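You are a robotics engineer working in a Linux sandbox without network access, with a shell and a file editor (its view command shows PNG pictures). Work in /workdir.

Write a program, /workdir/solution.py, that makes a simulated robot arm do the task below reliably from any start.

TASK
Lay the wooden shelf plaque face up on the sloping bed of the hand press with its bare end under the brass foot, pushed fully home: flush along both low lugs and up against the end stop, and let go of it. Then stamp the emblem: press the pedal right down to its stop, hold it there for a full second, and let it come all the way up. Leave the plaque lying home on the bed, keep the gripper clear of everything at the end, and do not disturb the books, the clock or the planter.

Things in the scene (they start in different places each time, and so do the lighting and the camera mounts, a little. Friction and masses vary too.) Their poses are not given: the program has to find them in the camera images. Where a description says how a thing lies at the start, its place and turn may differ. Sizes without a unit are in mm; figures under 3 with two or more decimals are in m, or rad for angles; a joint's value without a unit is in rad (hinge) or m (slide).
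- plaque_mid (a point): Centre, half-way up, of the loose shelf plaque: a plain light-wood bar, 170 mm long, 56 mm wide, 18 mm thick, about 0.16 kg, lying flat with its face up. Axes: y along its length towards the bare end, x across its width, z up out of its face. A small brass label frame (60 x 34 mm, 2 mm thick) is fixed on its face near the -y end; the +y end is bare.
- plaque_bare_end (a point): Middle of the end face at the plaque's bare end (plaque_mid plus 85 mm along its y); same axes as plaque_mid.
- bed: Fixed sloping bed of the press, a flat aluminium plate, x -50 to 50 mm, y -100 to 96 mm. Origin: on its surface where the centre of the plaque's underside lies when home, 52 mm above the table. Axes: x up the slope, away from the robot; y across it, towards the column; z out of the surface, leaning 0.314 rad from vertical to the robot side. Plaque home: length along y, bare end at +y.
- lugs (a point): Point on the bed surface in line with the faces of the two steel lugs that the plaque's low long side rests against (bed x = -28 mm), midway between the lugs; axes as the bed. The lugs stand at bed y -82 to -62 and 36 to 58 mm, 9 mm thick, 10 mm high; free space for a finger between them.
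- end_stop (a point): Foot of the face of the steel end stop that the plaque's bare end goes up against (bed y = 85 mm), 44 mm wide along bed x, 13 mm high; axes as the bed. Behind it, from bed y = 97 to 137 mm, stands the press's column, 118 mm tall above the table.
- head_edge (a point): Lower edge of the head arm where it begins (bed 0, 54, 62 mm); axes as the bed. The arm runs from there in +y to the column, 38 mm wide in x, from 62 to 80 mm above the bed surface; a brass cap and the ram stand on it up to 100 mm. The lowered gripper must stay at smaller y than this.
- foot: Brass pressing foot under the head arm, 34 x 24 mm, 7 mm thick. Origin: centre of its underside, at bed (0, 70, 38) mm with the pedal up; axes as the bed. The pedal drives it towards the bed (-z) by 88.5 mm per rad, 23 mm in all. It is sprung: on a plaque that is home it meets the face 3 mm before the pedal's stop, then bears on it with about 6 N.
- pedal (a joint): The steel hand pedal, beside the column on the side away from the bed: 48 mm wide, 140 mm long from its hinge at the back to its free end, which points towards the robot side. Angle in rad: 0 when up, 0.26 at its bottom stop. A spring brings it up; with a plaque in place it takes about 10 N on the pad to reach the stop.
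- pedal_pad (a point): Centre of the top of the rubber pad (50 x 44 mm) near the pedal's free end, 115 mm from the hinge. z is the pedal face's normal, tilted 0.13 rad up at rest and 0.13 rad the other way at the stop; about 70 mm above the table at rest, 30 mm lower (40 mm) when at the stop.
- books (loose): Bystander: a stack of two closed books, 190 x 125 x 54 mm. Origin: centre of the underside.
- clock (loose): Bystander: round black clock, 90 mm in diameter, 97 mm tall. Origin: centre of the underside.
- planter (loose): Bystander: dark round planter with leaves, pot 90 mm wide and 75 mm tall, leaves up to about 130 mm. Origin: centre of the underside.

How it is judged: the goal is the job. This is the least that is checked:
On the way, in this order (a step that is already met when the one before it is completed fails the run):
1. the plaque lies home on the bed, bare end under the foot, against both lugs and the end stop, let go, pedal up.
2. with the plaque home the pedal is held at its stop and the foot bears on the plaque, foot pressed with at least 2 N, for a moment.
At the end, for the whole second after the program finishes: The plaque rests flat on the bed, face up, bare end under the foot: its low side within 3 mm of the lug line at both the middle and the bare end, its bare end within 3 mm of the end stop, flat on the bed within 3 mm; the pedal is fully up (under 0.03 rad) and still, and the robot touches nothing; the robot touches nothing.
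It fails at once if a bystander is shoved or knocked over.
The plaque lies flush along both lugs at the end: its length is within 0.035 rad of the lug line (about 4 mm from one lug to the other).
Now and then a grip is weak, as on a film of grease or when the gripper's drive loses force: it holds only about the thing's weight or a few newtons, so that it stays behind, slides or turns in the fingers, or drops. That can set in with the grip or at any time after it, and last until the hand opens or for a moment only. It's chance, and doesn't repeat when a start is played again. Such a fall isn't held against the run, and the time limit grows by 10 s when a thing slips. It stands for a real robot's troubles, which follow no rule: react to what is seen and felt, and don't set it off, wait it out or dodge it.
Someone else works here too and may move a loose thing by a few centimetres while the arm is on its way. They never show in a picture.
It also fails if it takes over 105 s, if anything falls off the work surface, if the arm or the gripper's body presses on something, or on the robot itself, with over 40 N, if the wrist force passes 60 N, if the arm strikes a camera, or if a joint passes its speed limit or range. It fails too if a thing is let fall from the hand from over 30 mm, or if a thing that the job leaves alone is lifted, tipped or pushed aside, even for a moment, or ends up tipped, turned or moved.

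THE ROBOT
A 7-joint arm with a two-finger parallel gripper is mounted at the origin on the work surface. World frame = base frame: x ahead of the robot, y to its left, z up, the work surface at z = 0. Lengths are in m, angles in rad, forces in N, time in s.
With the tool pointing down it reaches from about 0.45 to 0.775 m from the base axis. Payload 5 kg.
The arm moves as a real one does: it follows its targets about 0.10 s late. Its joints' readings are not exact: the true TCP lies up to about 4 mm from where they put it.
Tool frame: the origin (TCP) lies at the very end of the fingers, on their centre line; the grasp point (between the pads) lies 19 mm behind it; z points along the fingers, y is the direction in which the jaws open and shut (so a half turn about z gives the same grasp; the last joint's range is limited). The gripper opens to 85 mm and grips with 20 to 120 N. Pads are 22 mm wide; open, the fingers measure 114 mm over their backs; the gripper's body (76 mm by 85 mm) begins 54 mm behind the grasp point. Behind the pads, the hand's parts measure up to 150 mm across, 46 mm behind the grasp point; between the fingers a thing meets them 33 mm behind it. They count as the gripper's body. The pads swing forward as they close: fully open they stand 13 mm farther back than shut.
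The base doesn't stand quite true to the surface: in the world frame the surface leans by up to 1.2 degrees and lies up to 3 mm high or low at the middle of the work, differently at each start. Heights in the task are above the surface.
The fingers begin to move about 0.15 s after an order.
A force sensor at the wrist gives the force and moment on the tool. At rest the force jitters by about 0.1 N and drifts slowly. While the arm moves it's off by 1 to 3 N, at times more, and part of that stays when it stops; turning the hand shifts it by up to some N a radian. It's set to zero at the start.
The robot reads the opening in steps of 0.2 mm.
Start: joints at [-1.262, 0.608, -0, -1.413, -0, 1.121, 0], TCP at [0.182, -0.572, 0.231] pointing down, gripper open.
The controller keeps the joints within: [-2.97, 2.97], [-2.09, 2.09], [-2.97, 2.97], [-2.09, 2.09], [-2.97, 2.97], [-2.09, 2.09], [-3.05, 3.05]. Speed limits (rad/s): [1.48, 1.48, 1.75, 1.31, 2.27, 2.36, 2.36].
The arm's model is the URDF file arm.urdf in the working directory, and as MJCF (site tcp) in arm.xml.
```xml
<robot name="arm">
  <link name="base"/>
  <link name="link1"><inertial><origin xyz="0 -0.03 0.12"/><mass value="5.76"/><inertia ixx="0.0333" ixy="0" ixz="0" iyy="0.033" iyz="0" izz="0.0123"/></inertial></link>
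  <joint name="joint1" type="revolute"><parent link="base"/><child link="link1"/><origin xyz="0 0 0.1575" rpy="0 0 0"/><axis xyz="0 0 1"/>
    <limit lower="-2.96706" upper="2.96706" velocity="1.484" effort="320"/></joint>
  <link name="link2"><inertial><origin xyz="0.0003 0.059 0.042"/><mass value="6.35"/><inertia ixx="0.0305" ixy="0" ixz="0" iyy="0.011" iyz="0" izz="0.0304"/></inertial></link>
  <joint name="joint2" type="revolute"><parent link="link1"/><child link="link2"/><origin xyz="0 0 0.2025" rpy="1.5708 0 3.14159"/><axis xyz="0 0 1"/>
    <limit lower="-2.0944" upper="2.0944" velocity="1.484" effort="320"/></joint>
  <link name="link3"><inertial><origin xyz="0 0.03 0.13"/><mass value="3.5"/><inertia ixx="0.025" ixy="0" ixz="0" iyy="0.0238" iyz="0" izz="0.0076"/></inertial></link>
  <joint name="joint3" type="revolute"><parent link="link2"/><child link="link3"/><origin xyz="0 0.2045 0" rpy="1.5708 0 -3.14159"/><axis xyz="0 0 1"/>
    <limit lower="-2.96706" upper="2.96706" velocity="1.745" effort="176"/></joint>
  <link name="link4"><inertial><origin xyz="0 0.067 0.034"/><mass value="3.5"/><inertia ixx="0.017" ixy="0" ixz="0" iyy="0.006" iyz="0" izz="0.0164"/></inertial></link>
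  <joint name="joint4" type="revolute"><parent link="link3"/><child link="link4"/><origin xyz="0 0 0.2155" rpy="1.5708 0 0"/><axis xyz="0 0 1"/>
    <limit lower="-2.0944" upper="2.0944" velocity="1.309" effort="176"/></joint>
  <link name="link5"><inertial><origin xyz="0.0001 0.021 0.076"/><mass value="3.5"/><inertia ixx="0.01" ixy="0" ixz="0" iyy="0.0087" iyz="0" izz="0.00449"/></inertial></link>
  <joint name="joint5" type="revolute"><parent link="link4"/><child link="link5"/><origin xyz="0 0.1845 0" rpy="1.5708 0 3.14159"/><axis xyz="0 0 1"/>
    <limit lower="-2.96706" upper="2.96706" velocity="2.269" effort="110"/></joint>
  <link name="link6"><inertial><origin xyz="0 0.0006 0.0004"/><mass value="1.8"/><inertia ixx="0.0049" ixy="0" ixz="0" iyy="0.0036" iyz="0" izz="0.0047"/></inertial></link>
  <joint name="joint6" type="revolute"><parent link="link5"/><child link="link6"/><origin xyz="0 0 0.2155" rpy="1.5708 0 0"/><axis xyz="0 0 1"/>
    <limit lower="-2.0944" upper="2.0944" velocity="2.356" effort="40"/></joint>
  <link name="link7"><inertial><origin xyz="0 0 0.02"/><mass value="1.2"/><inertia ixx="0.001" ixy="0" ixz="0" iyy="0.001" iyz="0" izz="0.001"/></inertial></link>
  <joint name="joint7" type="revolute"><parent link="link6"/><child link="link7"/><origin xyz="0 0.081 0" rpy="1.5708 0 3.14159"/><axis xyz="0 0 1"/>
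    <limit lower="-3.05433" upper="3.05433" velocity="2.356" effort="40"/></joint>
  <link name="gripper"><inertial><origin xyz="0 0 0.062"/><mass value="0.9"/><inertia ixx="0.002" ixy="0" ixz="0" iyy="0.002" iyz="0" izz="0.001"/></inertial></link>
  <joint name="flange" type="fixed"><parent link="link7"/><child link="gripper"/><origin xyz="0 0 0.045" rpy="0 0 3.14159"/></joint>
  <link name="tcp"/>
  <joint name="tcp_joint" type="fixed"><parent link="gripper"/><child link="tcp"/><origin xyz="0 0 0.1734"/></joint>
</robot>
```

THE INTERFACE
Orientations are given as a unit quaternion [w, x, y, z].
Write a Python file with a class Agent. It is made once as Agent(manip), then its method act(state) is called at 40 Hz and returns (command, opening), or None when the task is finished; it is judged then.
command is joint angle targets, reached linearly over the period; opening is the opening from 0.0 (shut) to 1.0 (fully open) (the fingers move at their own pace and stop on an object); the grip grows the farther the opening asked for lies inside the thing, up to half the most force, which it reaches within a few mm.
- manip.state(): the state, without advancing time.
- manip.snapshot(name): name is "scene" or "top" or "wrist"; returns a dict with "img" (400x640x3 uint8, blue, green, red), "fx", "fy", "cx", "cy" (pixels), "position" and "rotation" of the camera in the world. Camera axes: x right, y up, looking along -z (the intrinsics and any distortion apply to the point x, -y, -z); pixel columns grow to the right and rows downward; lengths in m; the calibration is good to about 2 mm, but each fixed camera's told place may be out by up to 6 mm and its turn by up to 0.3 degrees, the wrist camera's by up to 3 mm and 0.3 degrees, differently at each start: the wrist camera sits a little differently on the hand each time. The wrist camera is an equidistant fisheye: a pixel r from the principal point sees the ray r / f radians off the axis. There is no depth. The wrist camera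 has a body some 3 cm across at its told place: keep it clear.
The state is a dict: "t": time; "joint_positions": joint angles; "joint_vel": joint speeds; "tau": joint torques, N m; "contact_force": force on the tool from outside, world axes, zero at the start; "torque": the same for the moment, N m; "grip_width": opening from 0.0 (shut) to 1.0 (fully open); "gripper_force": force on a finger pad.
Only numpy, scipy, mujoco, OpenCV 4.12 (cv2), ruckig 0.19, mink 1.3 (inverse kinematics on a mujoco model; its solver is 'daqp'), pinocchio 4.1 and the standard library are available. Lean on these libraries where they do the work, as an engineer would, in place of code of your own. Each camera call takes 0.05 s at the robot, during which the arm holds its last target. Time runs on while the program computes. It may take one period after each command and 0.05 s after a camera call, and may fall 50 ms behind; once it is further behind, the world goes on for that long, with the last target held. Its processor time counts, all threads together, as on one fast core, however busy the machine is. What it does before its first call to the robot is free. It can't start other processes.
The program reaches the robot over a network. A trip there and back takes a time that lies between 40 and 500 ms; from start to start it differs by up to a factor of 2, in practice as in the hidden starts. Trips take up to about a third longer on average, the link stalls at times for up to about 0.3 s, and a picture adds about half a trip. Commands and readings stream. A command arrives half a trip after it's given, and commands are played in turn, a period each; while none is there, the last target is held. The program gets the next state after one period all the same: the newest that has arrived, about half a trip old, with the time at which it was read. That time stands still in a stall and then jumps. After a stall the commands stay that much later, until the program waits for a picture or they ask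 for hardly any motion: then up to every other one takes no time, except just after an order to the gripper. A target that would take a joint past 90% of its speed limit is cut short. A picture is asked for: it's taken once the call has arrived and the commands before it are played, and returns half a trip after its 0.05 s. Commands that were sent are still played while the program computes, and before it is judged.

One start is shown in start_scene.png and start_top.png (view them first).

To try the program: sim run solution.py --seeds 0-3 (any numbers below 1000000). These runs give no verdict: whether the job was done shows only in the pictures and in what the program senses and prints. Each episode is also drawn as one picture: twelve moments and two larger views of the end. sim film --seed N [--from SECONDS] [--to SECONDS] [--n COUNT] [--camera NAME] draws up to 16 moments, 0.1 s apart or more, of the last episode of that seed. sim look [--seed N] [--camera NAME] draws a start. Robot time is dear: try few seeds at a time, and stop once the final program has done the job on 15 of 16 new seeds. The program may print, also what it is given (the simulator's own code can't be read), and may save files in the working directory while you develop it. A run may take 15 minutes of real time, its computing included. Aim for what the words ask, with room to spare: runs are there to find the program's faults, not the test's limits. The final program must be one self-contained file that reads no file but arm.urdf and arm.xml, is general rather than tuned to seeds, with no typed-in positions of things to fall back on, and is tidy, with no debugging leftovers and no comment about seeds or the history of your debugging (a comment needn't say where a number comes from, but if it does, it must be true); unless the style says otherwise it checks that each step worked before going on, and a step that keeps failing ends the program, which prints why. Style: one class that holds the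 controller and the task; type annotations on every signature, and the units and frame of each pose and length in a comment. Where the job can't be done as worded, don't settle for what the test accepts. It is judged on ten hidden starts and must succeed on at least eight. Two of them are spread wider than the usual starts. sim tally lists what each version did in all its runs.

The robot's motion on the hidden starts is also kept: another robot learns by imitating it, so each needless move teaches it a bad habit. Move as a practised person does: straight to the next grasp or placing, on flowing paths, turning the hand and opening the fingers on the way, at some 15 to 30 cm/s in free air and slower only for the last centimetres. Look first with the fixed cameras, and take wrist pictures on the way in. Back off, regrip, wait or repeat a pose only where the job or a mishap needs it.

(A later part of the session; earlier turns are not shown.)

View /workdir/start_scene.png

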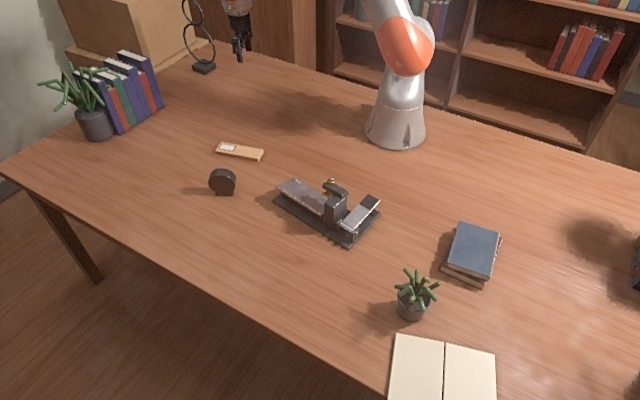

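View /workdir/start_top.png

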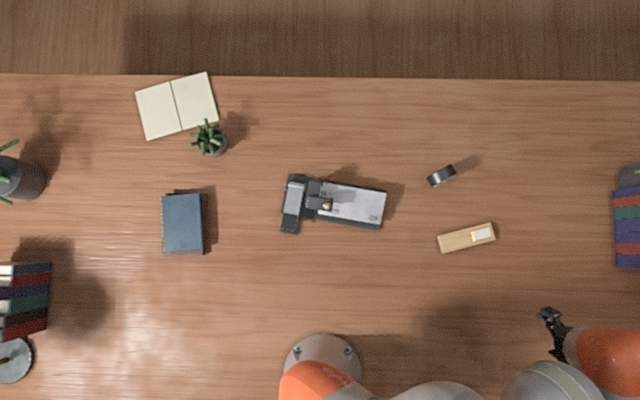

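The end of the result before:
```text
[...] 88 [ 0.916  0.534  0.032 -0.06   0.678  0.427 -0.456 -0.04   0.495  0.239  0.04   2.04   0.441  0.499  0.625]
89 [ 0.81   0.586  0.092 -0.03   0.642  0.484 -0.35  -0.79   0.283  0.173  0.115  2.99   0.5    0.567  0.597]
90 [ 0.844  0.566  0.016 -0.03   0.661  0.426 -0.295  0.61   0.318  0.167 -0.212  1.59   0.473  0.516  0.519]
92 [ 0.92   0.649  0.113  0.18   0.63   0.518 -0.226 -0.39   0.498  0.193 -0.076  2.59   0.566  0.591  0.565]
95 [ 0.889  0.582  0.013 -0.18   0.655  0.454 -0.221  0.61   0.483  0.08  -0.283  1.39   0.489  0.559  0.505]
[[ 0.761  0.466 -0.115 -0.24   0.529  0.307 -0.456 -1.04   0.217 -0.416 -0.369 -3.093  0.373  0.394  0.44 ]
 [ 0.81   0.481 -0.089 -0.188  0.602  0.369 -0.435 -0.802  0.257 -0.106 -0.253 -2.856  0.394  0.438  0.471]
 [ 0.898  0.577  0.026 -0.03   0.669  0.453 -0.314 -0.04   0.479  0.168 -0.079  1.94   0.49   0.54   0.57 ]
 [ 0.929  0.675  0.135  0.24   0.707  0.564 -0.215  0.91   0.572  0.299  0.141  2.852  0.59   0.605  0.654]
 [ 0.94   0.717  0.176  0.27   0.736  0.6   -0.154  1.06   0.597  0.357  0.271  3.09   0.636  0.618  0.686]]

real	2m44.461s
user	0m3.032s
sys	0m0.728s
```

```bash
cd /workdir; cat > solution.py <<'E'
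"""Lay the plaque home on the bed of the hand press, then stamp it with the pedal.

Units are m, rad, N and s; image quantities are in pixels. A pose is a 4x4 matrix,
and "A in B" maps coordinates of frame A to frame B.

Frames:
  world   the robot's base frame.
  press   on the table below the bed's origin: y towards the column, z up.
  bed     as in the task: x up the slope, y towards the end stop, z out of the surface.
  plaque  centre of the plaque's underside: y towards the bare end, z out of the face.
          The plaque is home when this frame coincides with the bed's.
  hand    at the TCP: x along the jaws' travel, y away from the wrist camera, z back
          up the fingers. In an upright grasp its axes are the plaque's.
"""
from __future__ import annotations

from collections.abc import Callable, Generator, Iterable, Sequence
from itertools import product
from typing import Any

import cv2
import mink
import mujoco
import numpy as np
import ruckig
from scipy.spatial.transform import Rotation

Array = np.ndarray
Picture = dict[str, Any]
Box = tuple[Array, Sequence[float], Sequence[float]]  # pose in world; low, high corner in it (m)
Patch = tuple[Sequence[float], Sequence[float]]  # x0, x1, y0, y1 (m); weights of the colour maps
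Leg = tuple[Array, float, float]  # hand in world; speed (m/s); share overlapping the leg before
Step = Generator[None, None, Any]  # yields once per control period

cv2.setNumThreads(1)


# ---------------------------------------------------------------- geometry

def pose(xyz: Sequence[float] = (0, 0, 0), yaw: float = 0.0, pitch: float = 0.0,
         roll: float = 0.0) -> Array:
    """Pose from a place (m) and turns about z, then y, then x (rad)."""
    return from_coords(np.array([*xyz, yaw, pitch, roll], float))


def from_coords(coords: Array) -> Array:
    """Poses from rows of x, y, z (m), yaw, pitch, roll (rad)."""
    out = np.broadcast_to(np.eye(4), coords.shape[:-1] + (4, 4)).copy()
    out[..., :3, :3] = Rotation.from_euler("ZYX", coords[..., 3:]).as_matrix()
    out[..., :3, 3] = coords[..., :3]
    return out


def to_coords(frame: Array) -> Array:
    """x, y, z (m), yaw, pitch, roll (rad) of a pose."""
    return np.r_[frame[:3, 3], Rotation.from_matrix(frame[:3, :3]).as_euler("ZYX")]


def relative(base: Array, frame: Array) -> Array:
    """Pose of `frame` in `base`, both being given in the same frame."""
    return np.linalg.solve(base, frame)


def apply(frame: Array, points: Array | Sequence[float]) -> Array:
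    """Map points (m) out of a frame; a stack of poses gives a stack of results."""
    turned = np.asarray(points) @ np.swapaxes(frame[..., :3, :3], -1, -2)
    return turned + (frame[:3, 3] if frame.ndim == 2 else frame[:, None, :3, 3])


def outline(rect: Sequence[float], z: float, frame: Array = np.eye(4)) -> Array:
    """Samples on the rectangle x0, x1, y0, y1 at height z (m, in `frame`).

    Each sample is a point and a second one 1 mm on along the edge.
    """
    x0, x1, y0, y1 = rect
    corners = np.array([[x0, y0, z], [x1, y0, z], [x1, y1, z], [x0, y1, z]])
    samples = []
    for start, end in zip(corners, np.roll(corners, -1, axis=0)):
        length = np.linalg.norm(end - start)
        along = (end - start) / length
        points = start + np.arange(0.002, length - 0.0015, 0.003)[:, None] * along
        samples.append(np.stack([points, points + 0.001 * along], axis=1))
    return apply(frame, np.concatenate(samples))


def box_distance(points: Array, box: Box) -> Array:
    """Signed distance (m) of world points from a box."""
    frame, low, high = box
    local = apply(np.linalg.inv(frame), points)
    excess = np.maximum(low - local, local - high)
    return np.linalg.norm(np.maximum(excess, 0), axis=-1) + np.minimum(excess.max(-1), 0)


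# ---------------------------------------------------------------- models of the things

BED_IN_PRESS = pose((0, 0, 0.052), pitch=-0.314)
PAD_IN_PRESS = pose((-0.093, 0.175, 0.071), pitch=0.13)  # pedal up; measured in pictures
PAD_TRAVEL = 0.030  # m, down to the stop
TOOL_IN_HAND = np.array([[0, -1, 0, 0], [-1, 0, 0, 0], [0, 0, -1, 0], [0, 0, 0, 1.0]])

# Rectangles x0, x1, y0, y1 (m). The card and the base plate were measured in pictures.
FACE = (-0.028, 0.028, -0.085, 0.085)  # plaque frame
CARD = (-0.013, 0.013, -0.0735, -0.0215)  # plaque frame: the white card in the label frame
BED = (-0.050, 0.050, -0.100, 0.096)  # bed frame
PAD = (-0.025, 0.025, -0.022, 0.022)  # pad frame
BASE = (-0.066, 0.062, -0.104, 0.212)  # press frame
BASE_WING = (-0.125, 0.062, 0.148, 0.212)  # press frame: base plate under the pedal
WIDTH, THICKNESS = 0.056, 0.018  # m, plaque
FACE_HEIGHT = 0.0175  # m, plaque frame: where the face's rounded edge is seen

PLAQUE_EDGES = np.concatenate([outline(FACE, FACE_HEIGHT), outline(CARD, 0.020)])  # plaque frame
BED_EDGES = outline(BED, 0.0, BED_IN_PRESS)  # press frame
PRESS_EDGES = np.concatenate([BED_EDGES, outline(BASE, 0.008)])  # press frame
PLAQUE_POINTS = np.array(list(product(FACE[:2], np.linspace(*FACE[2:], 9), (0, THICKNESS))))

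# Templates, painted in order; the weights are for wood colour, grey and brightness.
PLAQUE_LOOK = [((-0.042, 0.042, -0.099, 0.099), (-1, 0, -1)),
               (FACE, (1, -0.3, 1)), (CARD, (0, 2, 1))]
PRESS_LOOK = [((-0.086, 0.082, -0.124, 0.232), (0, -1, 0)),
              ((-0.145, 0.082, 0.128, 0.232), (0, -1, 0)),
              (BASE, (0, 1, 0)), (BASE_WING, (0, 1, 0))]
CLOCK_LOOK = [((-0.060, 0.060, -0.035, 0.035), (0, -0.7, 0.3)),
              ((-0.045, 0.045, -0.020, 0.020), (0, 1, -1))]


def press_boxes(press: Array) -> list[Box]:
    """Bed, lugs, foot, head, column and pedal of a press at the given pose in world."""
    bed = press @ BED_IN_PRESS
    return [(bed, (-0.050, -0.100, -0.030), (0.050, 0.096, 0.0)),
            (bed, (-0.037, -0.082, 0.0), (-0.028, -0.062, 0.010)),
            (bed, (-0.037, 0.036, 0.0), (-0.028, 0.058, 0.010)),
            (bed, (-0.017, 0.057, 0.037), (0.017, 0.083, 0.062)),
            (bed, (-0.020, 0.054, 0.062), (0.020, 0.137, 0.081)),
            (bed, (-0.013, 0.057, 0.080), (0.013, 0.083, 0.101)),
            (press, (-0.035, 0.097, 0.0), (0.045, 0.137, 0.118)),
            (press, (-0.120, 0.150, 0.0), (0.035, 0.200, 0.072))]


def clock_boxes(clock: Array) -> list[Box]:
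    """Boxes that cover the round body of a clock at the given pose in world."""
    return [(clock, (-half, -0.019, 0.0), (half, 0.019, top))
            for half, top in ((0.045, 0.072), (0.040, 0.086), (0.029, 0.098))]


def plaque_box(plaque: Array, margin: float) -> Box:
    """The plaque at the given pose in world, widened by `margin` (m)."""
    x, y = FACE[1] + margin, FACE[3] + margin
    return plaque, (-x, -y, 0.0), (x, y, THICKNESS)


def hand_boxes(hand: Array, opening: float) -> list[Box]:
    """What the hand (pose in world, opening in m) hides from a camera."""
    inner = opening / 2 - 0.003
    boxes = [(hand, (-0.045, -0.034, 0.100), (0.045, 0.040, 0.200))]
    for side in (hand, hand @ np.diag([-1.0, 1, 1, 1])):
        boxes += [(side, (inner, -0.014, 0.0), (inner + 0.020, 0.014, 0.050)),
                  (side, (inner, -0.016, 0.035), (0.080, 0.016, 0.110)),
                  (side, (max(inner - 0.014, 0.0), -0.022, 0.045), (inner + 0.020, 0.022, 0.075)),
                  (side, (0.006, -0.022, 0.072), (0.050, 0.022, 0.110))]
    return boxes


def hand_points(opening: float) -> Array:
    """Points on the fingers, body, wrist and camera (m, hand frame) for an opening in m."""
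    half = opening / 2
    tip = 0.013 * (opening / 0.085) ** 2.5  # the pads swing back as they open
    finger = [(half, 0.011, tip), (half + 0.0145, 0.011, tip), (half + 0.0145, 0.012, tip + 0.018),
              (half + 0.0145, 0.014, tip + 0.034), (half + 0.027, 0.014, tip + 0.043),
              (half + 0.0325, 0.014, tip + 0.052), (0.070, 0.014, 0.088), (0.070, 0.014, 0.110)]
    points = [(sx * x, sy * y, z) for x, y, z in finger for sx in (-1, 1) for sy in (-1, 0, 1)]
    for radius, z in ((0.040, 0.073), (0.042, 0.100), (0.042, 0.130), (0.045, 0.160),
                      (0.055, 0.190), (0.065, 0.240)):
        points += [(radius * np.cos(a), radius * np.sin(a), z) for a in np.arange(8) * np.pi / 4]
    points += list(product((-0.027, 0.004), (-0.091, -0.059), (0.126, 0.158)))
    return np.array(points)


# ---------------------------------------------------------------- vision

def project(picture: Picture, points: Array) -> Array:
    """Pixels of world points (m)."""
    ray = (points - picture["position"]) @ picture["axes"]
    if picture["fisheye"]:
        radius = np.hypot(ray[..., 0], ray[..., 1]) + 1e-12
        scale = np.arctan2(radius, ray[..., 2]) / radius
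    else:
        scale = 1 / ray[..., 2]
    focal, centre = (picture["fx"], picture["fy"]), (picture["cx"], picture["cy"])
    return ray[..., :2] * scale[..., None] * focal + centre


def visible(picture: Picture, points: Array, screens: Iterable[Box]) -> Array:
    """Which world points (m) lie inside the picture and behind none of the boxes."""
    pixels = project(picture, points)
    seen = ((pixels > 3) & (pixels < np.array(picture["img"].shape[1::-1]) - 4)).all(-1)
    for frame, low, high in screens:
        to_box = np.linalg.inv(frame)
        eye = apply(to_box, picture["position"])
        ray = apply(to_box, points) - eye + 1e-12
        a, b = (low - eye) / ray, (high - eye) / ray
        enter, leave = np.minimum(a, b).max(-1), np.maximum(a, b).min(-1)
        seen &= ~((enter < leave) & (enter < 0.99) & (leave > 0))
    return seen


def sample(image: Array, pixels: Array) -> Array:
    """Interpolated values of an image at a 2-D array of pixels."""
    return cv2.remap(image, pixels.astype(np.float32), None, cv2.INTER_LINEAR,
                     borderMode=cv2.BORDER_REPLICATE)


def prepare(shot: Picture, fisheye: bool) -> Picture:
    """Add the camera's axes and the feature images to a snapshot.

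    The log of red over green hardly changes in shadow. Scaled to 1 on the table,
    it is about 0.6 on the plaque and near 0 on metal and paper.
    """
    image = shot["img"].astype(np.float32)
    _, green, red = cv2.split(cv2.log(cv2.GaussianBlur(image, (0, 0), 0.8) + 8))
    redness = red - green
    coarse = redness[::4, ::4]
    redness /= np.median(coarse[coarse > 0.15])
    grey = np.clip((0.42 - redness) / 0.2, 0, 1)
    wood = np.clip((0.92 - redness) / 0.2, 0, 1) - grey
    bright = np.clip(green - np.median(green[::4, ::4]), -0.5, 0.5)
    axes = Rotation.from_quat(shot["rotation"], scalar_first=True).as_matrix() * (1, -1, -1)
    return {**shot, "position": np.asarray(shot["position"]), "axes": axes, "fisheye": fisheye,
            "maps": cv2.merge([wood, grey, bright]),
            "colour": cv2.cvtColor(image, cv2.COLOR_BGR2YCrCb) * np.float32([1, 2.1, 2.6])}


def match(picture: Picture, look: list[Patch], around: Array, height: float,
          span: Sequence[float], yaws: Array, cell: float,
          screens: Iterable[Box] = ()) -> tuple[Array, float]:
    """Best pose in world, and its score up to 1, of a template in a rectified picture.

    The template lies `height` above the xy plane of `around` (pose in world) and is
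    tried within `span` along x and y, on a grid of `cell` (all m), at the given yaws.
    """
    rim = int(max(np.hypot(np.abs(r[:2]).max(), np.abs(r[2:]).max()) for r, _ in look) / cell) + 1
    xs, ys = (np.arange(-round(s / cell) - rim, round(s / cell) + rim + 1) * cell for s in span)
    grid = apply(around, np.stack(np.meshgrid(xs, ys, [height], indexing="ij"), -1)[:, :, 0])
    view = sample(picture["maps"], project(picture, grid))
    view[~visible(picture, grid, screens)] = 0
    x, y = np.mgrid[-rim:rim + 1, -rim:rim + 1] * cell
    best, best_score = around, -np.inf
    for yaw in yaws:
        u, v = x * np.cos(yaw) + y * np.sin(yaw), y * np.cos(yaw) - x * np.sin(yaw)
        kernel = np.zeros(u.shape + (3,), np.float32)
        for (x0, x1, y0, y1), weights in look:
            depth = np.minimum.reduce([u - x0, x1 - u, v - y0, y1 - v])
            kernel += np.clip(depth / cell + 0.5, 0, 1)[..., None] * (weights - kernel)
        scores = cv2.matchTemplate(view, kernel, cv2.TM_CCORR) / np.maximum(kernel, 0).sum()
        _, score, _, (j, i) = cv2.minMaxLoc(scores)
        if score > best_score:
            best, best_score = around @ pose((xs[i + rim], ys[j + rim], 0), yaw), score
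    return best, best_score


def edge_pixels(picture: Picture, edges: Array) -> tuple[Array, Array]:
    """Pixels and unit image normals of edge samples given in world."""
    pixels = project(picture, edges)
    along = pixels[..., 1, :] - pixels[..., 0, :]
    normals = along[..., ::-1] * (1, -1) / np.linalg.norm(along, axis=-1, keepdims=True)
    return pixels[..., 0, :], normals


def best_aligned(picture: Picture, edges: Array, poses: Array, screens: Iterable[Box]) -> Array:
    """Of a stack of poses in world, the one that lays the most model edges on image edges."""
    world = apply(poses, edges[::2].reshape(-1, 3)).reshape(len(poses), -1, 2, 3)
    pixels, normals = edge_pixels(picture, world)
    colour = picture["colour"]
    step = sample(colour, pixels + 2.5 * normals) - sample(colour, pixels - 2.5 * normals)
    strength = np.minimum(np.linalg.norm(step, axis=-1), 45) - 15
    return poses[(strength * visible(picture, world[:, :, 0], screens)).sum(1).argmax()]


def fit_edges(picture: Picture, edges: Array, guess: Array, spread: Sequence[float],
              screens: Sequence[Box] = (), reaches: Sequence[float] = (8, 5, 3, 2),
              ) -> tuple[Array, float, Array]:
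    """Refine a pose in world by pulling model edges onto the nearest image edges.

    `spread` is the uncertainty of the guess along (m) and about (rad) its own x, y, z;
    `reaches` are the search distances (pixels) of the passes. Returns the pose, the
    share of the visible samples that lie on an edge, and the spread that remains.
    """
    def moved(change: Array) -> Array:
        offset = np.eye(4)
        offset[:3, :3], offset[:3, 3] = cv2.Rodrigues(change[3:])[0], change[:3]
        return guess @ offset

    change, prior = np.zeros(6), np.diag(1 / np.square(spread))
    rows = np.arange(len(edges))
    for reach in reaches:
        world = apply(moved(change), edges)
        pixels, normals = edge_pixels(picture, world)
        seen = visible(picture, world[:, 0], screens)
        offsets = np.arange(-reach - 1.5, reach + 1.6, 0.5)
        profile = sample(picture["colour"], pixels[:, None] + offsets[:, None] * normals[:, None])
        contrast, offsets = np.linalg.norm(profile[:, 4:] - profile[:, :-4], axis=2), offsets[2:-2]
        peak = (contrast * np.exp(-0.5 * (offsets / reach) ** 2))[:, 1:-1].argmax(1) + 1
        before, at, after = (contrast[rows, peak + k] for k in (-1, 0, 1))
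        vertex = 0.5 * (before - after) / np.minimum(before - 2 * at + after, -1e-6)
        error = -offsets[peak] - 0.5 * np.clip(vertex, -1, 1)
        found = seen & (at > 10)
        nudged = apply(np.array([moved(change + d) for d in 1e-5 * np.eye(6)]), edges[:, 0])
        jacobian = ((project(picture, nudged) - pixels) * normals).sum(-1).T / 1e-5
        for scale in reach / np.arange(2.0, 6.0):
            weight = found / (1 + (error / scale) ** 2) ** 2
            information = jacobian.T @ (weight[:, None] * jacobian) + prior
            step = -np.linalg.solve(information, jacobian.T @ (weight * error) + prior @ change)
            change, error = change + step, error + jacobian @ step
    share = (found & (np.abs(error) < 1)).sum() / max(seen.sum(), 30)
    return moved(change), float(share), np.sqrt(np.diag(np.linalg.inv(information)))


# ---------------------------------------------------------------- controller and task

PERIOD = 0.025  # s
FULL_OPENING = 0.085  # m
GRIP_OPENING = 0.0535  # m: a light grip, so that the plaque gives before a force gets high
RELEASE_OPENING = 0.072  # m
JOINT_SPEEDS = np.array([1.48, 1.48, 1.75, 1.31, 2.27, 2.36, 2.36])  # rad/s
ELBOW_LIMIT = 2.08  # rad
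SHOULDER = np.array([0, 0, 0.36])  # m, world
WRIST = (0, 0, 0.2994)  # m, hand frame
LEAST_REACH = 0.417  # m from shoulder to wrist, with the elbow just short of its limit
FAST, NEAR, SLOW = 0.28, 0.12, 0.02  # m/s: in free air, close to things, into contact
CLEARANCE = 0.018  # m wanted between what moves and what stands
HOVER = 0.050  # m above the grasp, along plaque z, for the wrist picture
STAGING = (0.002, -0.040, 0.025)  # m, bed frame: the plaque for the picture before it goes in
SEAT_GAP = 0.0012  # m above the bed, at which the plaque is pushed home and let go
GOOD_FIT = 0.7  # share of edge samples
ATTEMPTS = 6
TIME_LIMIT = 98.0  # s


class TaskFailed(Exception):
    """A step cannot be done; the message says why."""


class Agent:
    """Runs the task as a generator that moves the hand's target one period at a time."""

    def __init__(self, manip: Any) -> None:
        self.manip = manip
        self.model = mujoco.MjModel.from_xml_path("arm.xml")
        self.model.jnt_range[3] = -ELBOW_LIMIT, ELBOW_LIMIT
        self.data = mujoco.MjData(self.model)
        self.arm = mink.Configuration(self.model)
        self.limits = [mink.ConfigurationLimit(self.model)]
        # Where the elbow's limit forbids a pose, the hand keeps its place and leans.
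        self.tcp_task = mink.FrameTask("tcp", "site", position_cost=1.0, orientation_cost=0.03)
        self.elbow_task = mink.PostureTask(self.model, cost=[0, 0, 0.002, 0, 0, 0, 0])
        self.elbow_task.set_target(np.zeros(7))

        self.state = manip.state()
        self.arm.update(self.state["joint_positions"])
        self.start = self.hand()  # hand in world
        self.target = to_coords(self.start)  # hand in world, as commanded
        self.opening = FULL_OPENING  # m, as commanded
        self.joint_load = 0.0  # last commanded joint speed as a share of its limit

        self.press = np.eye(4)  # press in world
        self.plaque = np.eye(4)  # plaque in world, when last seen or let go
        self.clock: Array | None = None  # clock in world, if it stands near the work
        self.grasp = np.eye(4)  # hand in plaque
        self.steps = self.run()

    def act(self, state: dict[str, Any]) -> tuple[Array, float] | None:
        """Advance the task by one period and turn the hand's target into joint targets."""
        self.state = state
        try:
            if state["t"] > TIME_LIMIT:
                raise TaskFailed("out of time")
            next(self.steps)
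        except StopIteration:
            return None
        except TaskFailed as failure:
            print(f"Giving up at {state['t']:.1f} s: {failure}.")
            return None
        before = self.arm.q
        self.tcp_task.set_target(mink.SE3.from_matrix(from_coords(self.target) @ TOOL_IN_HAND))
        for _ in range(2):
            self.arm.integrate_inplace(mink.solve_ik(
                self.arm, [self.tcp_task, self.elbow_task], 1.0, "daqp", 1e-9,
                limits=self.limits), 1.0)
        self.joint_load = float((np.abs(self.arm.q - before) / (JOINT_SPEEDS * PERIOD)).max())
        return self.arm.q, self.opening / FULL_OPENING

    def report(self, message: str) -> None:
        print(f"{self.state['t']:5.1f} s  {message}")

    # ------------------------------------------------------------ the task

    def run(self) -> Step:
        """Handle the plaque until a picture shows it home, then stamp it."""
        self.survey()
        for _ in range(ATTEMPTS):
            yield from self.inspect()
            if self.is_home():
                yield from self.stamp()
                return
            if (yield from self.pick()) and (yield from self.place()):
                continue
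            yield from self.recover()
        raise TaskFailed("the plaque is still not home after every attempt")

    def survey(self) -> None:
        """Find the press, the plaque and the clock with the top camera."""
        for _ in range(3):
            top = self.snapshot("top")
            press, score = match(top, PRESS_LOOK, pose((0.55, 0, 0)), 0.03, (0.3, 0.45),
                                 np.arange(-1.2, 1.21, 0.15), 0.012)
            if score > 0.5 and self.search_plaque(top, (0.5, 0, 0), (0.35, 0.62)):
                break
        else:
            raise TaskFailed("the top camera does not show both the press and the plaque")
        press, _ = match(top, PRESS_LOOK, press, 0.03, (0.012, 0.012),
                         np.arange(-0.12, 0.13, 0.03), 0.004)
        self.press, _, _ = fit_edges(top, PRESS_EDGES, press, (0.005, 0.005, 1e-4, 1e-4, 1e-4, 0.03),
                                     press_boxes(press), (2, 2))
        known = [(self.press, (-0.14, -0.115, 0), (0.075, 0.23, 0.08)),
                 plaque_box(self.plaque, 0.005),
                 (np.eye(4), (-0.2, -0.7, 0), (0.2, 0.7, 0.2))]
        way = 0.7 * self.plaque[:3, 3] + 0.3 * self.press[:3, 3]
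        clock, score = match(top, CLOCK_LOOK, pose(way), 0.055, (0.22, 0.28),
                             np.arange(0, np.pi, 0.2), 0.006, known)
        self.clock = clock if score > 0.15 else None

    def inspect(self) -> Step:
        """Hover over the plaque and measure its pose with the wrist camera."""
        for _ in range(3):
            expected = self.plaque
            if not self.is_home():
                self.choose_grasp()
            yield from self.follow(self.route(expected @ pose((0, 0, HOVER)) @ self.grasp))
            wrist = yield from self.wrist_picture()
            if not self.measure_plaque(wrist):
                yield from self.recover()
            elif np.linalg.norm(self.plaque[:3, 3] - expected[:3, 3]) < 0.06:
                if self.is_on_press():
                    self.measure_press(wrist, self.plaque)
                return
        raise TaskFailed("the wrist camera does not show the plaque lying face up")

    def pick(self) -> Step:
        """Grasp the plaque across its width; True if the fingers hold it."""
        self.choose_grasp()
        legs = [(self.plaque @ pose((0, 0, 0.03)) @ self.grasp, NEAR, 0.0),
                (self.plaque @ self.grasp, NEAR, 0.6)]
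        if not (yield from self.follow(self.blend(legs), self.bump_alarm())):
            self.report("the hand met something on its way down")
            yield from self.follow(self.blend(legs[:1]))
            return False
        self.opening = GRIP_OPENING
        # The pads swing forward as they squeeze: yield to that, not to press on the support.
        yield from self.follow(self.blend([(self.plaque @ pose((0, 0, 0.001)) @ self.grasp,
                                            0.002, 0.0)]))
        if (yield from self.wait(1.5, self.is_holding)):
            return True
        self.report("no grip on the plaque")
        yield from self.release()
        yield from self.follow(self.blend(legs[:1]))
        return False

    def place(self) -> Step:
        """Carry the plaque to the bed, push it home and let go; False if it was dropped."""
        x, y, z, *angles = to_coords(relative(self.bed(), self.plaque))
        if abs(x) < 0.02 and abs(y) < 0.05 and z < 0.003 and np.abs(angles[1:]).max() < 0.06:
            legs = [(self.plaque @ pose((0, 0, 0.004)) @ self.grasp, NEAR, 0.0),
                    (self.over_bed((0.004, min(y, -0.004), 0.004)), NEAR, 0.5)]
            path = self.blend(legs)
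        else:
            # The hand's tilt is left a little short, which centres the camera over the bed.
            path = self.route(self.over_bed(STAGING, skew=0.08), carrying=True)
        if not (yield from self.follow(path, self.is_empty)):
            return False

        wrist = yield from self.wrist_picture()
        if self.is_empty():
            return False
        if not self.measure_grasp(wrist):
            return (yield from self.feel_down())
        if not self.measure_press(wrist, self.hand() @ np.linalg.inv(self.grasp)):
            self.report("the bed is poorly seen; looking from lower down")
            lower = self.over_bed((0.004, STAGING[1], 0.014), skew=0.08)
            yield from self.follow(self.blend([(lower, NEAR, 0.0)]))
            wrist = yield from self.wrist_picture()
            if not self.measure_press(wrist, self.hand() @ np.linalg.inv(self.grasp)):
                raise TaskFailed("the wrist camera does not show the bed")

        # Come down before sliding in: higher up, the bare end would meet the foot.
        y = to_coords(relative(self.bed(), self.hand() @ np.linalg.inv(self.grasp)))[1]
        legs = [(self.over_bed((0.004, min(y + 0.004, -0.004), 0.003)), NEAR, 0.0)]
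        fits = self.crowding(self.over_bed((0, 0, 0))[None], hand_points(WIDTH),
                             press_boxes(self.press)[1:], 0.003) == 0
        if fits:
            legs += [(self.over_bed((0.003, -0.003, 0.002)), NEAR, 0.45),
                     (self.over_bed((-0.0003, 0.0002, SEAT_GAP)), SLOW, 0.4)]
        else:
            self.report("the plaque has shifted too far in the fingers; setting it down")
        rest = self.state["contact_force"].copy()
        if not (yield from self.follow(self.blend(legs), self.is_empty)):
            return False
        if fits:
            yield from self.push_home(rest)
        self.plaque = self.bed() @ pose((0, 0 if fits else y, 0))
        yield from self.release()
        return True

    def push_home(self, rest: Array) -> Step:
        """Creep on until both the lugs and the end stop push back.

        `rest` is the wrist force (N, world) with the plaque hanging free. The gains
        are low because the force arrives about half a second after the command.
        """
        push = self.bed()[:3, :3] * (-1, 1, -1)  # columns, in world: towards lugs, stop and bed
        wanted = np.array([7.0, 8.0, 6.0])  # N
        gain = np.array([0.2, 0.12, 0.04]) * 1e-3  # m/s per N
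        most = np.array([0.004, 0.004, 0.0])  # m
        origin, travel = self.target[:3].copy(), np.zeros(3)  # m: world; along `push`
        for _ in range(round(3.5 / PERIOD)):
            force = (rest - self.state["contact_force"]) @ push
            if (force[:2] > 0.65 * wanted[:2]).all():
                return
            if self.is_empty():
                break
            travel = np.minimum(travel + gain * (wanted - force) * PERIOD, most)
            self.target[:3] = origin + push @ travel
            yield
        self.report("the lugs and the end stop were not both felt")

    def feel_down(self) -> Step:
        """Set the plaque on the bed by touch, when its place in the fingers is unknown."""
        self.report("the plaque has moved in the fingers; setting it down by touch")
        yield from self.press_along(-self.bed()[:3, 2], 6.0, 0.035, 0.002, self.is_empty)
        yield from self.release()
        above = pose(self.bed()[:3, 2] * HOVER) @ from_coords(self.target)
        yield from self.follow(self.blend([(above, NEAR, 0.0)]))
        return False

    def release(self) -> Step:
        """Open the fingers and wait until they are clear of the plaque."""
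        self.opening = RELEASE_OPENING
        if not (yield from self.wait(2.5, lambda: self.width() > WIDTH + 0.004)):
            raise TaskFailed("the fingers do not open")

    def recover(self) -> Step:
        """Find the plaque again: from where the hand is, or else with the arm drawn back."""
        self.report("looking for the plaque")
        self.opening = RELEASE_OPENING
        wrist = yield from self.wrist_picture()
        if self.search_plaque(wrist, (*self.target[:2], self.press[2, 3]), (0.2, 0.2)):
            return
        yield from self.follow(self.route(self.start))
        if not self.search_plaque(self.snapshot("top"), (0.5, 0, 0), (0.35, 0.62)):
            raise TaskFailed("the plaque is nowhere to be seen lying face up")

    def stamp(self) -> Step:
        """Press the pedal to its stop, hold it there, let it up and stand clear."""
        x, y, top = PAD_IN_PRESS[:3, 3] + (-0.001, 0.003, 0)  # m, press frame

        def at(*place: float) -> Array:
            return self.press @ pose(place)

        self.opening = 0.0
        legs = [(at(x - 0.008, 0.0, 0.135), FAST, 0.0), (at(x, y, 0.125), FAST, 0.7),
                (at(x, y, top + 0.004), NEAR, 0.6)]
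        for _ in range(2):
            legs.append((at(x - 0.002, y, top - PAD_TRAVEL + 0.005), 0.05, 0.4))
            yield from self.follow(self.blend(legs))
            # The springs take about 10 N; much more than that is the stop.
            stopped = yield from self.press_along(-self.press[:3, 2], 16.0, 0.014, 0.002)
            held = stopped and (yield from self.hold_down(-self.press[:3, 2]))
            yield from self.follow(self.blend([(at(x, y, top), 0.05, 0.0),
                                               (at(x, y, top + 0.045), NEAR, 0.4)]))
            if held:
                break
            self.report("the pedal's stop was not felt")
            legs = [(at(x, y, top + 0.004), NEAR, 0.0)]
        else:
            raise TaskFailed("the pedal does not reach its stop")

        for _ in range(3):
            wrist = yield from self.wrist_picture()
            if self.is_pedal_up(wrist):
                self.report("stamped; the pedal is up and the hand is clear")
                return
        raise TaskFailed("the pedal is not seen to have come up")

    def hold_down(self, direction: Array) -> Step:
        """Bear along a world direction with about 20 N; True after a good second at the stop."""
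        since = self.state["t"]
        for _ in range(round(4.0 / PERIOD)):
            force = -self.state["contact_force"] @ direction
            if force < 14.0:
                since = self.state["t"]
            # The readings are late and so is the release, which adds to the time held.
            if self.state["t"] - since > 1.05:
                return True
            self.target[:3] += direction * 5e-5 * (21.0 - force) * PERIOD
            yield
        return False

    # ------------------------------------------------------------ sensing

    def hand(self) -> Array:
        """Hand in world, from the joint readings."""
        self.data.qpos[:] = self.state["joint_positions"]
        mujoco.mj_kinematics(self.model, self.data)
        site, tool = self.data.site("tcp"), np.eye(4)
        tool[:3, :3], tool[:3, 3] = site.xmat.reshape(3, 3), site.xpos
        return tool @ TOOL_IN_HAND

    def bed(self) -> Array:
        """Bed in world."""
        return self.press @ BED_IN_PRESS

    def width(self) -> float:
        """Measured opening (m)."""
        return self.state["grip_width"] * FULL_OPENING

    def is_holding(self) -> bool:
        return abs(self.width() - WIDTH) < 0.003 and self.state["gripper_force"] > 8.0

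    def is_empty(self) -> bool:
        return self.width() < GRIP_OPENING + 0.0006 and self.state["gripper_force"] < 1.0

    def is_on_press(self) -> bool:
        x, y, z = relative(self.bed(), self.plaque)[:3, 3]
        return abs(x) < 0.05 and abs(y) < 0.1 and abs(z) < 0.02

    def is_home(self) -> bool:
        error = np.abs(to_coords(relative(self.bed(), self.plaque)))
        return bool((error < (0.0016, 0.0016, 0.0025, 0.015, 0.07, 0.035)).all())

    def bump_alarm(self) -> Callable[[], bool]:
        """A test for a wrist force well beyond the present one."""
        rest = self.state["contact_force"].copy()
        return lambda: np.linalg.norm(self.state["contact_force"] - rest) > 12.0

    def snapshot(self, camera: str) -> Picture:
        picture = prepare(self.manip.snapshot(camera), fisheye=camera == "wrist")
        self.state = self.manip.state()
        picture["screens"] = hand_boxes(self.hand(), self.width())
        return picture

    def wrist_picture(self) -> Step:
        """Let the lagging arm arrive, then take a wrist picture."""
        yield from self.wait(0.125)
        return self.snapshot("wrist")

    def search_plaque(self, picture: Picture, centre: Sequence[float],
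                      span: Sequence[float]) -> bool:
        """Find the plaque roughly, within `span` of `centre` (m, world) or on the bed."""
        turns = np.arange(-np.pi, np.pi, 0.2)
        places = [(pose(centre), span)]
        if self.press[:3, 3].any():
            places.append((self.bed(), (0.05, 0.1)))
        plaque, _ = max((match(picture, PLAQUE_LOOK, around, THICKNESS, size, turns, 0.01,
                               picture["screens"]) for around, size in places),
                        key=lambda found: found[1])
        plaque, score = match(picture, PLAQUE_LOOK, plaque, THICKNESS, (0.012, 0.012),
                              np.arange(-0.15, 0.16, 0.05), 0.003, picture["screens"])
        if score > 0.3:
            self.plaque = plaque
        return score > 0.3

    def measure_plaque(self, wrist: Picture) -> bool:
        """Fit the plaque's pose near where it is expected, lying flat or else propped up."""
        screens = wrist["screens"] + press_boxes(self.press)[3:]
        guess, _ = match(wrist, PLAQUE_LOOK, self.plaque, THICKNESS, (0.06, 0.06),
                         np.arange(-0.6, 0.61, 0.06), 0.004, screens)
        plaque, share, _ = fit_edges(wrist, PLAQUE_EDGES, guess,
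                                     (0.01, 0.01, 0.006, 0.02, 0.02, 0.1), screens)
        if share < 0.85:
            for lift, pitch, roll in product((0.0, 0.025), (-0.3, 0, 0.3), (-0.25, 0, 0.25)):
                start, _ = match(wrist, PLAQUE_LOOK, guess @ pose((0, 0, lift), 0, pitch, roll),
                                 THICKNESS, (0.024, 0.024), np.arange(-0.16, 0.17, 0.08), 0.006)
                other, other_share, _ = fit_edges(
                    wrist, PLAQUE_EDGES, start, (0.01, 0.01, 0.02, 0.15, 0.1, 0.1), screens,
                    (14, 10, 7, 5, 3, 2))
                if other_share > share + 0.03:
                    plaque, share = other, other_share
        if share > GOOD_FIT:
            self.plaque = plaque
        return share > GOOD_FIT

    def measure_grasp(self, wrist: Picture) -> bool:
        """Fit where the plaque sits in the fingers, where it may have slid or turned."""
        hand, screens = self.hand(), wrist["screens"]
        guess = hand @ np.linalg.inv(self.grasp)
        plaque, share, _ = fit_edges(wrist, PLAQUE_EDGES, guess,
                                     (0.003, 0.003, 0.002, 0.03, 0.005, 0.01), screens)
        if share < 0.85:
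            pads = hand @ pose((0, 0, 0.010))
            slips = np.array([(0, y, z, 0, 0, roll) for y, z, roll in product(
                np.arange(-0.03, 0.031, 0.003), (-0.008, -0.004, 0), np.arange(-0.6, 0.61, 0.04))])
            guess = best_aligned(wrist, PLAQUE_EDGES,
                                 pads @ from_coords(slips) @ relative(pads, guess), screens)
            plaque, share, _ = fit_edges(wrist, PLAQUE_EDGES, guess,
                                         (0.003, 0.005, 0.005, 0.05, 0.02, 0.02), screens)
        if share > GOOD_FIT:
            self.grasp = relative(plaque, hand)
        return share > GOOD_FIT

    def measure_press(self, wrist: Picture, plaque: Array) -> bool:
        """Fit the bed's edges where they show past the plaque (pose in world)."""
        screens = wrist["screens"] + press_boxes(self.press)[3:] + [plaque_box(plaque, 0.002)]
        shifts = np.arange(-0.015, 0.0151, 0.0025)
        moves = np.array([(x, y, z, 0, 0, 0) for x, y, z in product(shifts, shifts, (-0.005, 0, 0.005))])
        guess = best_aligned(wrist, PRESS_EDGES, self.press @ from_coords(moves), screens)
        press, share, spread = fit_edges(wrist, BED_EDGES, guess,
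                                         (0.005, 0.005, 0.005, 0.012, 0.012, 0.02), screens, (6, 4, 3, 2))
        if share > GOOD_FIT:
            self.press = press
        return share > GOOD_FIT and spread[:3].max() < 0.0015

    def is_pedal_up(self, wrist: Picture) -> bool:
        """Whether the rubber pad is seen at its rest height."""
        rest = self.press @ PAD_IN_PRESS
        pad, share, _ = fit_edges(wrist, outline(PAD, 0.0), rest,
                                  (0.003, 0.003, 0.005, 0.01, 0.01, 0.02), wrist["screens"])
        return share > 0.4 and relative(rest, pad)[2, 3] > -0.006

    # ------------------------------------------------------------ planning

    def obstacles(self) -> list[Box]:
        return press_boxes(self.press) + ([] if self.clock is None else clock_boxes(self.clock))

    @staticmethod
    def crowding(hands: Array, points: Array, boxes: Iterable[Box],
                 wanted: float = CLEARANCE) -> float:
        """How far a stack of hand poses in world falls short of the wanted clearance (m).

        `points` are in the hand frame. Each pose counts 0 when clear and 1 when touching.
        """
        world = apply(hands, points)
        gap = np.min([box_distance(world, box).min(-1) for box in boxes], axis=0)
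        return float(np.square(np.maximum(1 - gap / wanted, 0)).sum())

    @staticmethod
    def shortfall(hand: Array) -> float:
        """How much (m) a hand pose in world is too near the shoulder for the elbow's limit."""
        return max(LEAST_REACH - float(np.linalg.norm(apply(hand, WRIST) - SHOULDER)), 0.0)

    def over_bed(self, place: Sequence[float], skew: float = 0.0) -> Array:
        """Hand in world that holds the plaque at `place` (m, bed frame).

        The plaque is tilted less than the bed by `skew` (rad), or by as much more as
        the elbow's limit demands; its upper edge then keeps the given height.
        """
        x, y, z = place
        for tilt in skew + np.arange(0, 0.3, 0.005):
            centre = (x - WIDTH / 2 * (1 - np.cos(tilt)), y, z + WIDTH / 2 * np.sin(tilt))
            hand = self.bed() @ pose(centre, pitch=tilt) @ self.grasp
            if self.shortfall(hand) == 0:
                break
        return hand

    def choose_grasp(self) -> None:
        """Set the grasp and opening that best suit both the plaque's place and the bed.

        Upright at the plaque's balance point is preferred. Shifting along the plaque or
        leaning about the jaw axis avoids a neighbour, or reaches a bed close to the robot.
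        """
        obstacles, lugs_and_head = self.obstacles(), press_boxes(self.press)[1:]
        lifts = self.plaque @ np.array([pose((0, 0, z)) for z in (0, 0.02, 0.04)])
        options = []
        for shift, lean in product((0, -0.012, 0.012, -0.024, 0.022), (0, 0.15, 0.3, 0.45, -0.2)):
            grasp = pose((0, shift - 0.010, 0.0015 + 0.010 * abs(np.sin(lean))), roll=lean)
            home = self.bed() @ grasp
            cost = (3 * lean ** 2 + 0.3 * abs(lean) + 8 * abs(shift)
                    + 30 * self.shortfall(home) + 1000 * self.shortfall(home) ** 2
                    + 300 * self.shortfall(self.plaque @ grasp)
                    + 10 * self.crowding(home[None], hand_points(WIDTH), lugs_and_head, 0.012))
            options += [(cost + extra, opening, grasp)
                        for opening, extra in ((0.080, 0.0), (0.068, 0.2))]
        best = np.inf
        for cost, opening, grasp in sorted(options, key=lambda option: option[0]):
            if cost >= best:
                break
            cost += 3 * self.crowding(lifts @ grasp, hand_points(opening), obstacles[1:] if
                                      self.is_on_press() else obstacles)
            if cost < best:
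                best, self.opening, self.grasp = cost, opening, grasp

    def route(self, goal: Array, carrying: bool = False) -> Array:
        """The quickest clear arch to a hand pose in world: up, across and down, blended."""
        here = from_coords(self.target)
        points, boxes = hand_points(max(self.opening, self.width())), self.obstacles()
        back_out = []
        if carrying:
            points = np.r_[points, apply(np.linalg.inv(self.grasp), PLAQUE_POINTS)]
            if self.is_on_press():
                y = relative(self.bed(), self.plaque)[1, 3]
                here = pose(self.bed()[:3, :3] @ (0, min(STAGING[1] - y, 0), 0.005)) @ here
                back_out = [(pose(self.bed()[:3, 2] * 0.005) @ from_coords(self.target), NEAR, 0.0),
                            (here, NEAR, 0.3)]
        else:
            boxes.append(plaque_box(self.plaque, 0.0))
        direct = [(goal, FAST, 0.0)]
        if np.linalg.norm(relative(here, goal)[:2, 3]) < 0.01 and not carrying:
            return self.blend(direct)
        options = [] if carrying else [direct]
        for extra, overlap in product((0.0, 0.02, 0.045, 0.08), (0.9, 0.55, 0.2)):
            apex = goal[2, 3] + extra
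            above_here = pose((0, 0, max(apex - here[2, 3], 0))) @ here
            options.append(back_out + [(above_here, 0.8 * FAST, 0.3),
                                       (pose((0, 0, extra)) @ goal, FAST, overlap),
                                       (goal, NEAR, overlap)])
        best, best_cost = None, np.inf
        for path in sorted(map(self.blend, options), key=len):
            cost = len(path) * PERIOD
            if cost >= best_cost:
                break
            cost += 2 * self.crowding(from_coords(path[::3]), points, boxes)
            if cost < best_cost:
                best, best_cost = path, cost
        return best

    def blend(self, legs: Sequence[Leg]) -> Array:
        """Hand coordinates in world, a row per period, along straight legs that overlap."""
        last, end, duration, parts = self.target, 0, 0, []
        for goal, speed, overlap in legs:
            coords = to_coords(goal)
            # Take the yaw within half a turn of the middle of the last joint's range.
            middle = np.arctan2(coords[1], coords[0]) + np.pi / 2
            coords[3] = (coords[3] - middle + np.pi) % (2 * np.pi) - np.pi + middle
            change, last = coords - last, coords
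            profile = self.profile(np.linalg.norm(change[:3]), np.linalg.norm(change[3:]), speed)
            begin = end - round(overlap * min(duration, len(profile)))
            parts.append((begin, profile, change))
            end, duration = begin + len(profile), len(profile)
        path = np.tile(self.target, (end, 1))
        for begin, profile, change in parts:
            path[begin:begin + len(profile)] += profile[:, None] * change
            path[begin + len(profile):] += change
        return path

    @staticmethod
    def profile(distance: float, angle: float, speed: float) -> Array:
        """Jerk-limited progress from 0 to 1, per period, over a distance (m) and angle (rad)."""
        limits = np.minimum(np.array([speed, 0.8, 5.0]) / max(distance, 1e-5),
                            np.array([1.2, 3.0, 20.0]) / max(angle, 1e-4))
        request, trajectory = ruckig.InputParameter(1), ruckig.Trajectory(1)
        request.current_position, request.target_position = [0.0], [1.0]
        request.max_velocity, request.max_acceleration, request.max_jerk = limits[:, None].tolist()
        ruckig.Ruckig(1).calculate(request, trajectory)
        count = int(trajectory.duration / PERIOD) + 1
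        return np.array([trajectory.at_time(trajectory.duration * (k + 1) / count)[0][0]
                         for k in range(count)])

    # ------------------------------------------------------------ moving

    def follow(self, path: Array, alarm: Callable[[], bool] = lambda: False) -> Step:
        """Play a path, slower where a joint nears its limit; brake and give False on an alarm."""
        path = np.vstack([self.target, path])
        position, rate, braking = 0.0, 1.0, False
        while position < len(path) - 1 and rate > 0:
            braking = braking or alarm()
            if braking:
                rate = max(rate - 0.125, 0.0)
            else:
                rate = min(1.0, rate + 0.04, rate * 0.7 / max(self.joint_load, 0.1))
            position = min(position + rate, len(path) - 1)
            row = min(int(position), len(path) - 2)
            self.target = path[row] + (position - row) * (path[row + 1] - path[row])
            yield
        return not braking

    def press_along(self, direction: Array, force: float, distance: float, lead: float,
                    alarm: Callable[[], bool] = lambda: False) -> Step:
        """Creep along a world direction, at most `distance` (m); True once `force` (N) is met.

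        The target never gets more than `lead` (m) ahead of the last reading, which bounds
        the force however late the readings come.
        """
        origin = self.target[:3].copy()
        travel = 0.0
        for _ in range(round((2.0 + distance / lead) / PERIOD)):
            if -self.state["contact_force"] @ direction > force:
                return True
            reached = (self.hand()[:3, 3] - origin) @ direction
            if alarm() or reached > distance - 0.0005:
                break
            travel = max(travel, min(travel + 3 * lead * PERIOD, max(reached, 0) + lead, distance))
            self.target[:3] = origin + travel * direction
            yield
        return False

    @staticmethod
    def wait(seconds: float, done: Callable[[], bool] = lambda: False) -> Step:
        """Hold the target for some seconds; True as soon as `done` says so."""
        for _ in range(round(seconds / PERIOD)):
            if done():
                return True
            yield
        return False
E
cat > dev/hook.py <<'E'

import pickle, time as _time
np.set_printoptions(suppress=True,precision=2,linewidth=200)
_A=Agent;_fit=fit_edges;_last={}
def fit_edges(*a,**k):
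    r=_fit(*a,**k);_last['r']=r;_last['n']=_last.get('n',0)+1;return r
def _mm(T): return to_coords(T)*1e3
class Agent(_A):
    def __init__(s,m):
        s.log=[];s.pics=[];s.name=f'/workdir/data/run_{_time.time_ns()}.pkl';s.dumped=0;s.tag='';super().__init__(m);print(s.name)
    def dump(s): pickle.dump((s.log,s.pics),open(s.name,'wb'))
    def act(s,st):
        r=super().act(st);s.log.append((s.tag,s.target.copy(),s.opening,st,s.press,s.joint_load))
        if r is None or (np.linalg.norm(st['contact_force'])>42 and st['t']>s.dumped+1): s.dump();s.dumped=st['t']
        return r
    def snapshot(s,c):
        p=super().snapshot(c);s.pics.append(dict({k:v for k,v in p.items() if k not in('maps','colour')},state=s.state,press=s.press,plaque=s.plaque,grasp=s.grasp,clock=s.clock,tag=s.tag));_last['n']=0;return p
    def _p(s,n,ok,x):
        r=_last['r'];s.report(f'{n} {ok} {x} share {r[1]:.2f} sd {r[2]*1e3} fits {_last["n"]}')
    def survey(s):
        super().survey();s.report(f'press {_mm(s.press)[[0,1,3]]} plaque {_mm(s.plaque)[[0,1,3]]} clock {None if s.clock is None else _mm(relative(s.plaque,s.clock))[[0,1,3]]}')
    def measure_plaque(s,w):
        a=s.plaque;ok=super().measure_plaque(w);s._p('plaque',ok,_mm(relative(a,s.plaque)));return ok
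    def measure_grasp(s,w):
        a=s.grasp;ok=super().measure_grasp(w);s._p('grasp',ok,f'{_mm(a)[[1,5]]} d {_mm(s.grasp)-_mm(a)} w {s.width()*1e3:.1f} f {s.state["gripper_force"]:.0f}');return ok
    def measure_press(s,w,k):
        a=s.press;ok=super().measure_press(w,k);s._p('press',ok,_mm(relative(a,s.press)))
        if s.tag=='inspect': s.report(f'   HOME ERR {_mm(relative(s.bed(),s.plaque))}')
        return ok
    def is_pedal_up(s,w):
        ok=super().is_pedal_up(w);s._p('pad',ok,_mm(relative(s.press@PAD_IN_PRESS,_last['r'][0])));return ok
    def push_home(s,rest):
        t=s.state['t'];yield from super().push_home(rest)
        s.report(f'pushed {s.state["t"]-t:.2f}s F {(s.state["contact_force"]-rest)@s.bed()[:3,:3]} at {_mm(relative(s.bed(),s.hand()@np.linalg.inv(s.grasp)))}')
    def hold_down(s,d):
        s.report(f'stop at {_mm(relative(s.press,s.hand()))}');return (yield from super().hold_down(d))
def _wrap(n):
    f=getattr(Agent,n)
    def g(s,*a,**k):
        s.tag=n;return (yield from f(s,*a,**k))
    setattr(Agent,n,g)
for _n in 'inspect pick place push_home release recover stamp hold_down feel_down'.split(): _wrap(_n)
E
cat > dev/off.py <<'E'
import sys,pickle,time;sys.path.insert(0,'.')
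from solution import *
np.set_printoptions(suppress=True,precision=3,linewidth=200)
cs=pickle.load(open('data/tops.pkl','rb'));s0=pickle.load(open(sorted(__import__('glob').glob('data/snap_*'))[0],'rb'))['s']
class M:
    def __init__(s,c):s.c=c
    def state(s):return s0
    def snapshot(s,n):return s.c
def gap(a,path,pts,boxes):
    w=apply(from_coords(path),pts);return min(box_distance(w,b).min() for b in boxes)*1e3
for i,c in enumerate(cs):
    a=Agent(M(c));t=time.time();a.survey();t1=time.time();a.choose_grasp();op=a.opening
    p=a.route(a.plaque@pose((0,0,HOVER))@a.grasp);t2=time.time();g1=gap(a,p,hand_points(op),a.obstacles())
    a.target=to_coords(a.plaque@a.grasp);g2=gap(a,a.target[None],hand_points(op),a.obstacles());a.opening=.056
    s0['grip_width']=.66
    p2=a.route(a.over_bed(STAGING,.08),True);t3=time.time();g3=gap(a,p2,np.r_[hand_points(.056),apply(np.linalg.inv(a.grasp),PLAQUE_POINTS)],a.obstacles())
    s0['grip_width']=1
    sk=to_coords(relative(a.bed(),a.over_bed((0,0,0))@np.linalg.inv(a.grasp)))[4]
    if i<4 or min(g1,g2,g3)<13 or sk>0 or not np.allclose(a.grasp[:3,3],(0,-.01,.0015)): print(i,i+84,'grasp',to_coords(a.grasp)[[1,5]],op,'skew %.3f gaps %.0f %.0f %.0f'%(sk,g1,g2,g3),'T %.1f %.1f apex %.3f'%(len(p)/40,len(p2)/40,p2[:,2].max()),'cpu %.2f %.2f %.2f'%(t1-t,t2-t1,t3-t2),a.clock is not None)
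E
OMP_NUM_THREADS=1 python dev/off.py
```

```text
0 84 grasp [-0.01  0.  ] 0.08 skew 0.000 gaps 148 143 14 T 1.8 2.4 apex 0.080 cpu 0.26 0.03 0.03 True
1 85 grasp [-0.01  0.  ] 0.08 skew 0.000 gaps 73 58 14 T 2.4 1.4 apex 0.080 cpu 0.26 0.02 0.03 True
2 86 grasp [-0.01  0.  ] 0.08 skew 0.000 gaps 111 103 14 T 2.2 1.3 apex 0.080 cpu 0.25 0.02 0.02 True
3 87 grasp [-0.01  0.  ] 0.08 skew 0.000 gaps 184 179 14 T 2.0 1.6 apex 0.080 cpu 0.24 0.02 0.02 True
6 90 grasp [-0.034  0.45 ] 0.08 skew 0.040 gaps 99 89 14 T 2.0 1.4 apex 0.084 cpu 0.25 0.02 0.02 True
8 92 grasp [0.002 0.   ] 0.068 skew 0.000 gaps 21 4 6 T 2.3 1.4 apex 0.080 cpu 0.25 0.07 0.06 True
12 96 grasp [-0.034  0.45 ] 0.068 skew 0.000 gaps 22 17 14 T 2.1 1.6 apex 0.084 cpu 0.27 0.05 0.03 True
14 98 grasp [-0.022  0.   ] 0.068 skew 0.000 gaps -18 -13 -19 T 1.6 2.3 apex 0.080 cpu 0.24 0.08 0.07 True
18 102 grasp [-0.022 -0.2  ] 0.08 skew 0.075 gaps 63 50 14 T 2.2 1.7 apex 0.083 cpu 0.40 0.04 0.04 True
25 109 grasp [-0.01  0.  ] 0.08 skew 0.000 gaps 311 308 -14 T 1.6 2.3 apex 0.125 cpu 0.36 0.03 0.11 True
28 112 grasp [-0.01  0.  ] 0.08 skew 0.000 gaps 301 296 -8 T 1.7 2.2 apex 0.125 cpu 0.27 0.02 0.08 True
33 117 grasp [-0.022 -0.2  ] 0.08 skew 0.010 gaps 160 155 14 T 1.6 2.3 apex 0.082 cpu 0.28 0.03 0.03 True
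34 118 grasp [-0.01  0.  ] 0.08 skew 0.000 gaps 255 255 -8 T 1.8 2.2 apex 0.125 cpu 0.28 0.02 0.08 True
40 124 grasp [-0.034  0.45 ] 0.08 skew 0.000 gaps 8 -3 -3 T 1.8 2.7 apex 0.129 cpu 0.29 0.08 0.07 True
46 130 grasp [-0.034  0.45 ] 0.08 skew 0.080 gaps 145 145 14 T 1.7 1.9 apex 0.084 cpu 0.27 0.02 0.03 True
55 139 grasp [-0.01  0.  ] 0.08 skew 0.010 gaps 92 83 14 T 2.2 1.9 apex 0.081 cpu 0.36 0.03 0.04 True
56 140 grasp [0.002 0.   ] 0.08 skew 0.015 gaps 124 119 14 T 1.9 1.8 apex 0.080 cpu 0.33 0.03 0.03 True
57 141 grasp [-0.022 -0.2  ] 0.068 skew 0.000 gaps 32 16 14 T 2.2 1.9 apex 0.102 cpu 0.35 0.02 0.04 True
63 147 grasp [-0.01  0.  ] 0.08 skew 0.000 gaps 56 50 10 T 1.9 1.8 apex 0.080 cpu 0.35 0.03 0.04 True
64 148 grasp [-0.034  0.45 ] 0.08 skew 0.000 gaps 13 -3 -3 T 1.8 2.2 apex 0.129 cpu 0.34 0.10 0.09 True
66 150 grasp [-0.034  0.45 ] 0.08 skew 0.000 gaps 12 -2 -2 T 2.0 2.1 apex 0.129 cpu 0.30 0.10 0.08 True
68 152 grasp [-0.034  0.15 ] 0.08 skew 0.010 gaps 97 89 14 T 2.3 1.6 apex 0.081 cpu 0.35 0.04 0.05 True
69 153 grasp [0.002 0.   ] 0.068 skew 0.000 gaps 25 14 5 T 2.2 1.9 apex 0.100 cpu 0.32 0.05 0.08 True
72 156 grasp [-0.022 -0.2  ] 0.08 skew 0.045 gaps 85 66 14 T 2.2 1.5 apex 0.102 cpu 0.36 0.02 0.05 True
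75 159 grasp [-0.034  0.3  ] 0.08 skew 0.020 gaps 68 61 14 T 2.2 1.8 apex 0.103 cpu 0.31 0.03 0.05 True
85 169 grasp [-0.034  0.45 ] 0.08 skew 0.000 gaps 11 -6 -6 T 2.2 2.6 apex 0.129 cpu 0.32 0.12 0.09 True
```

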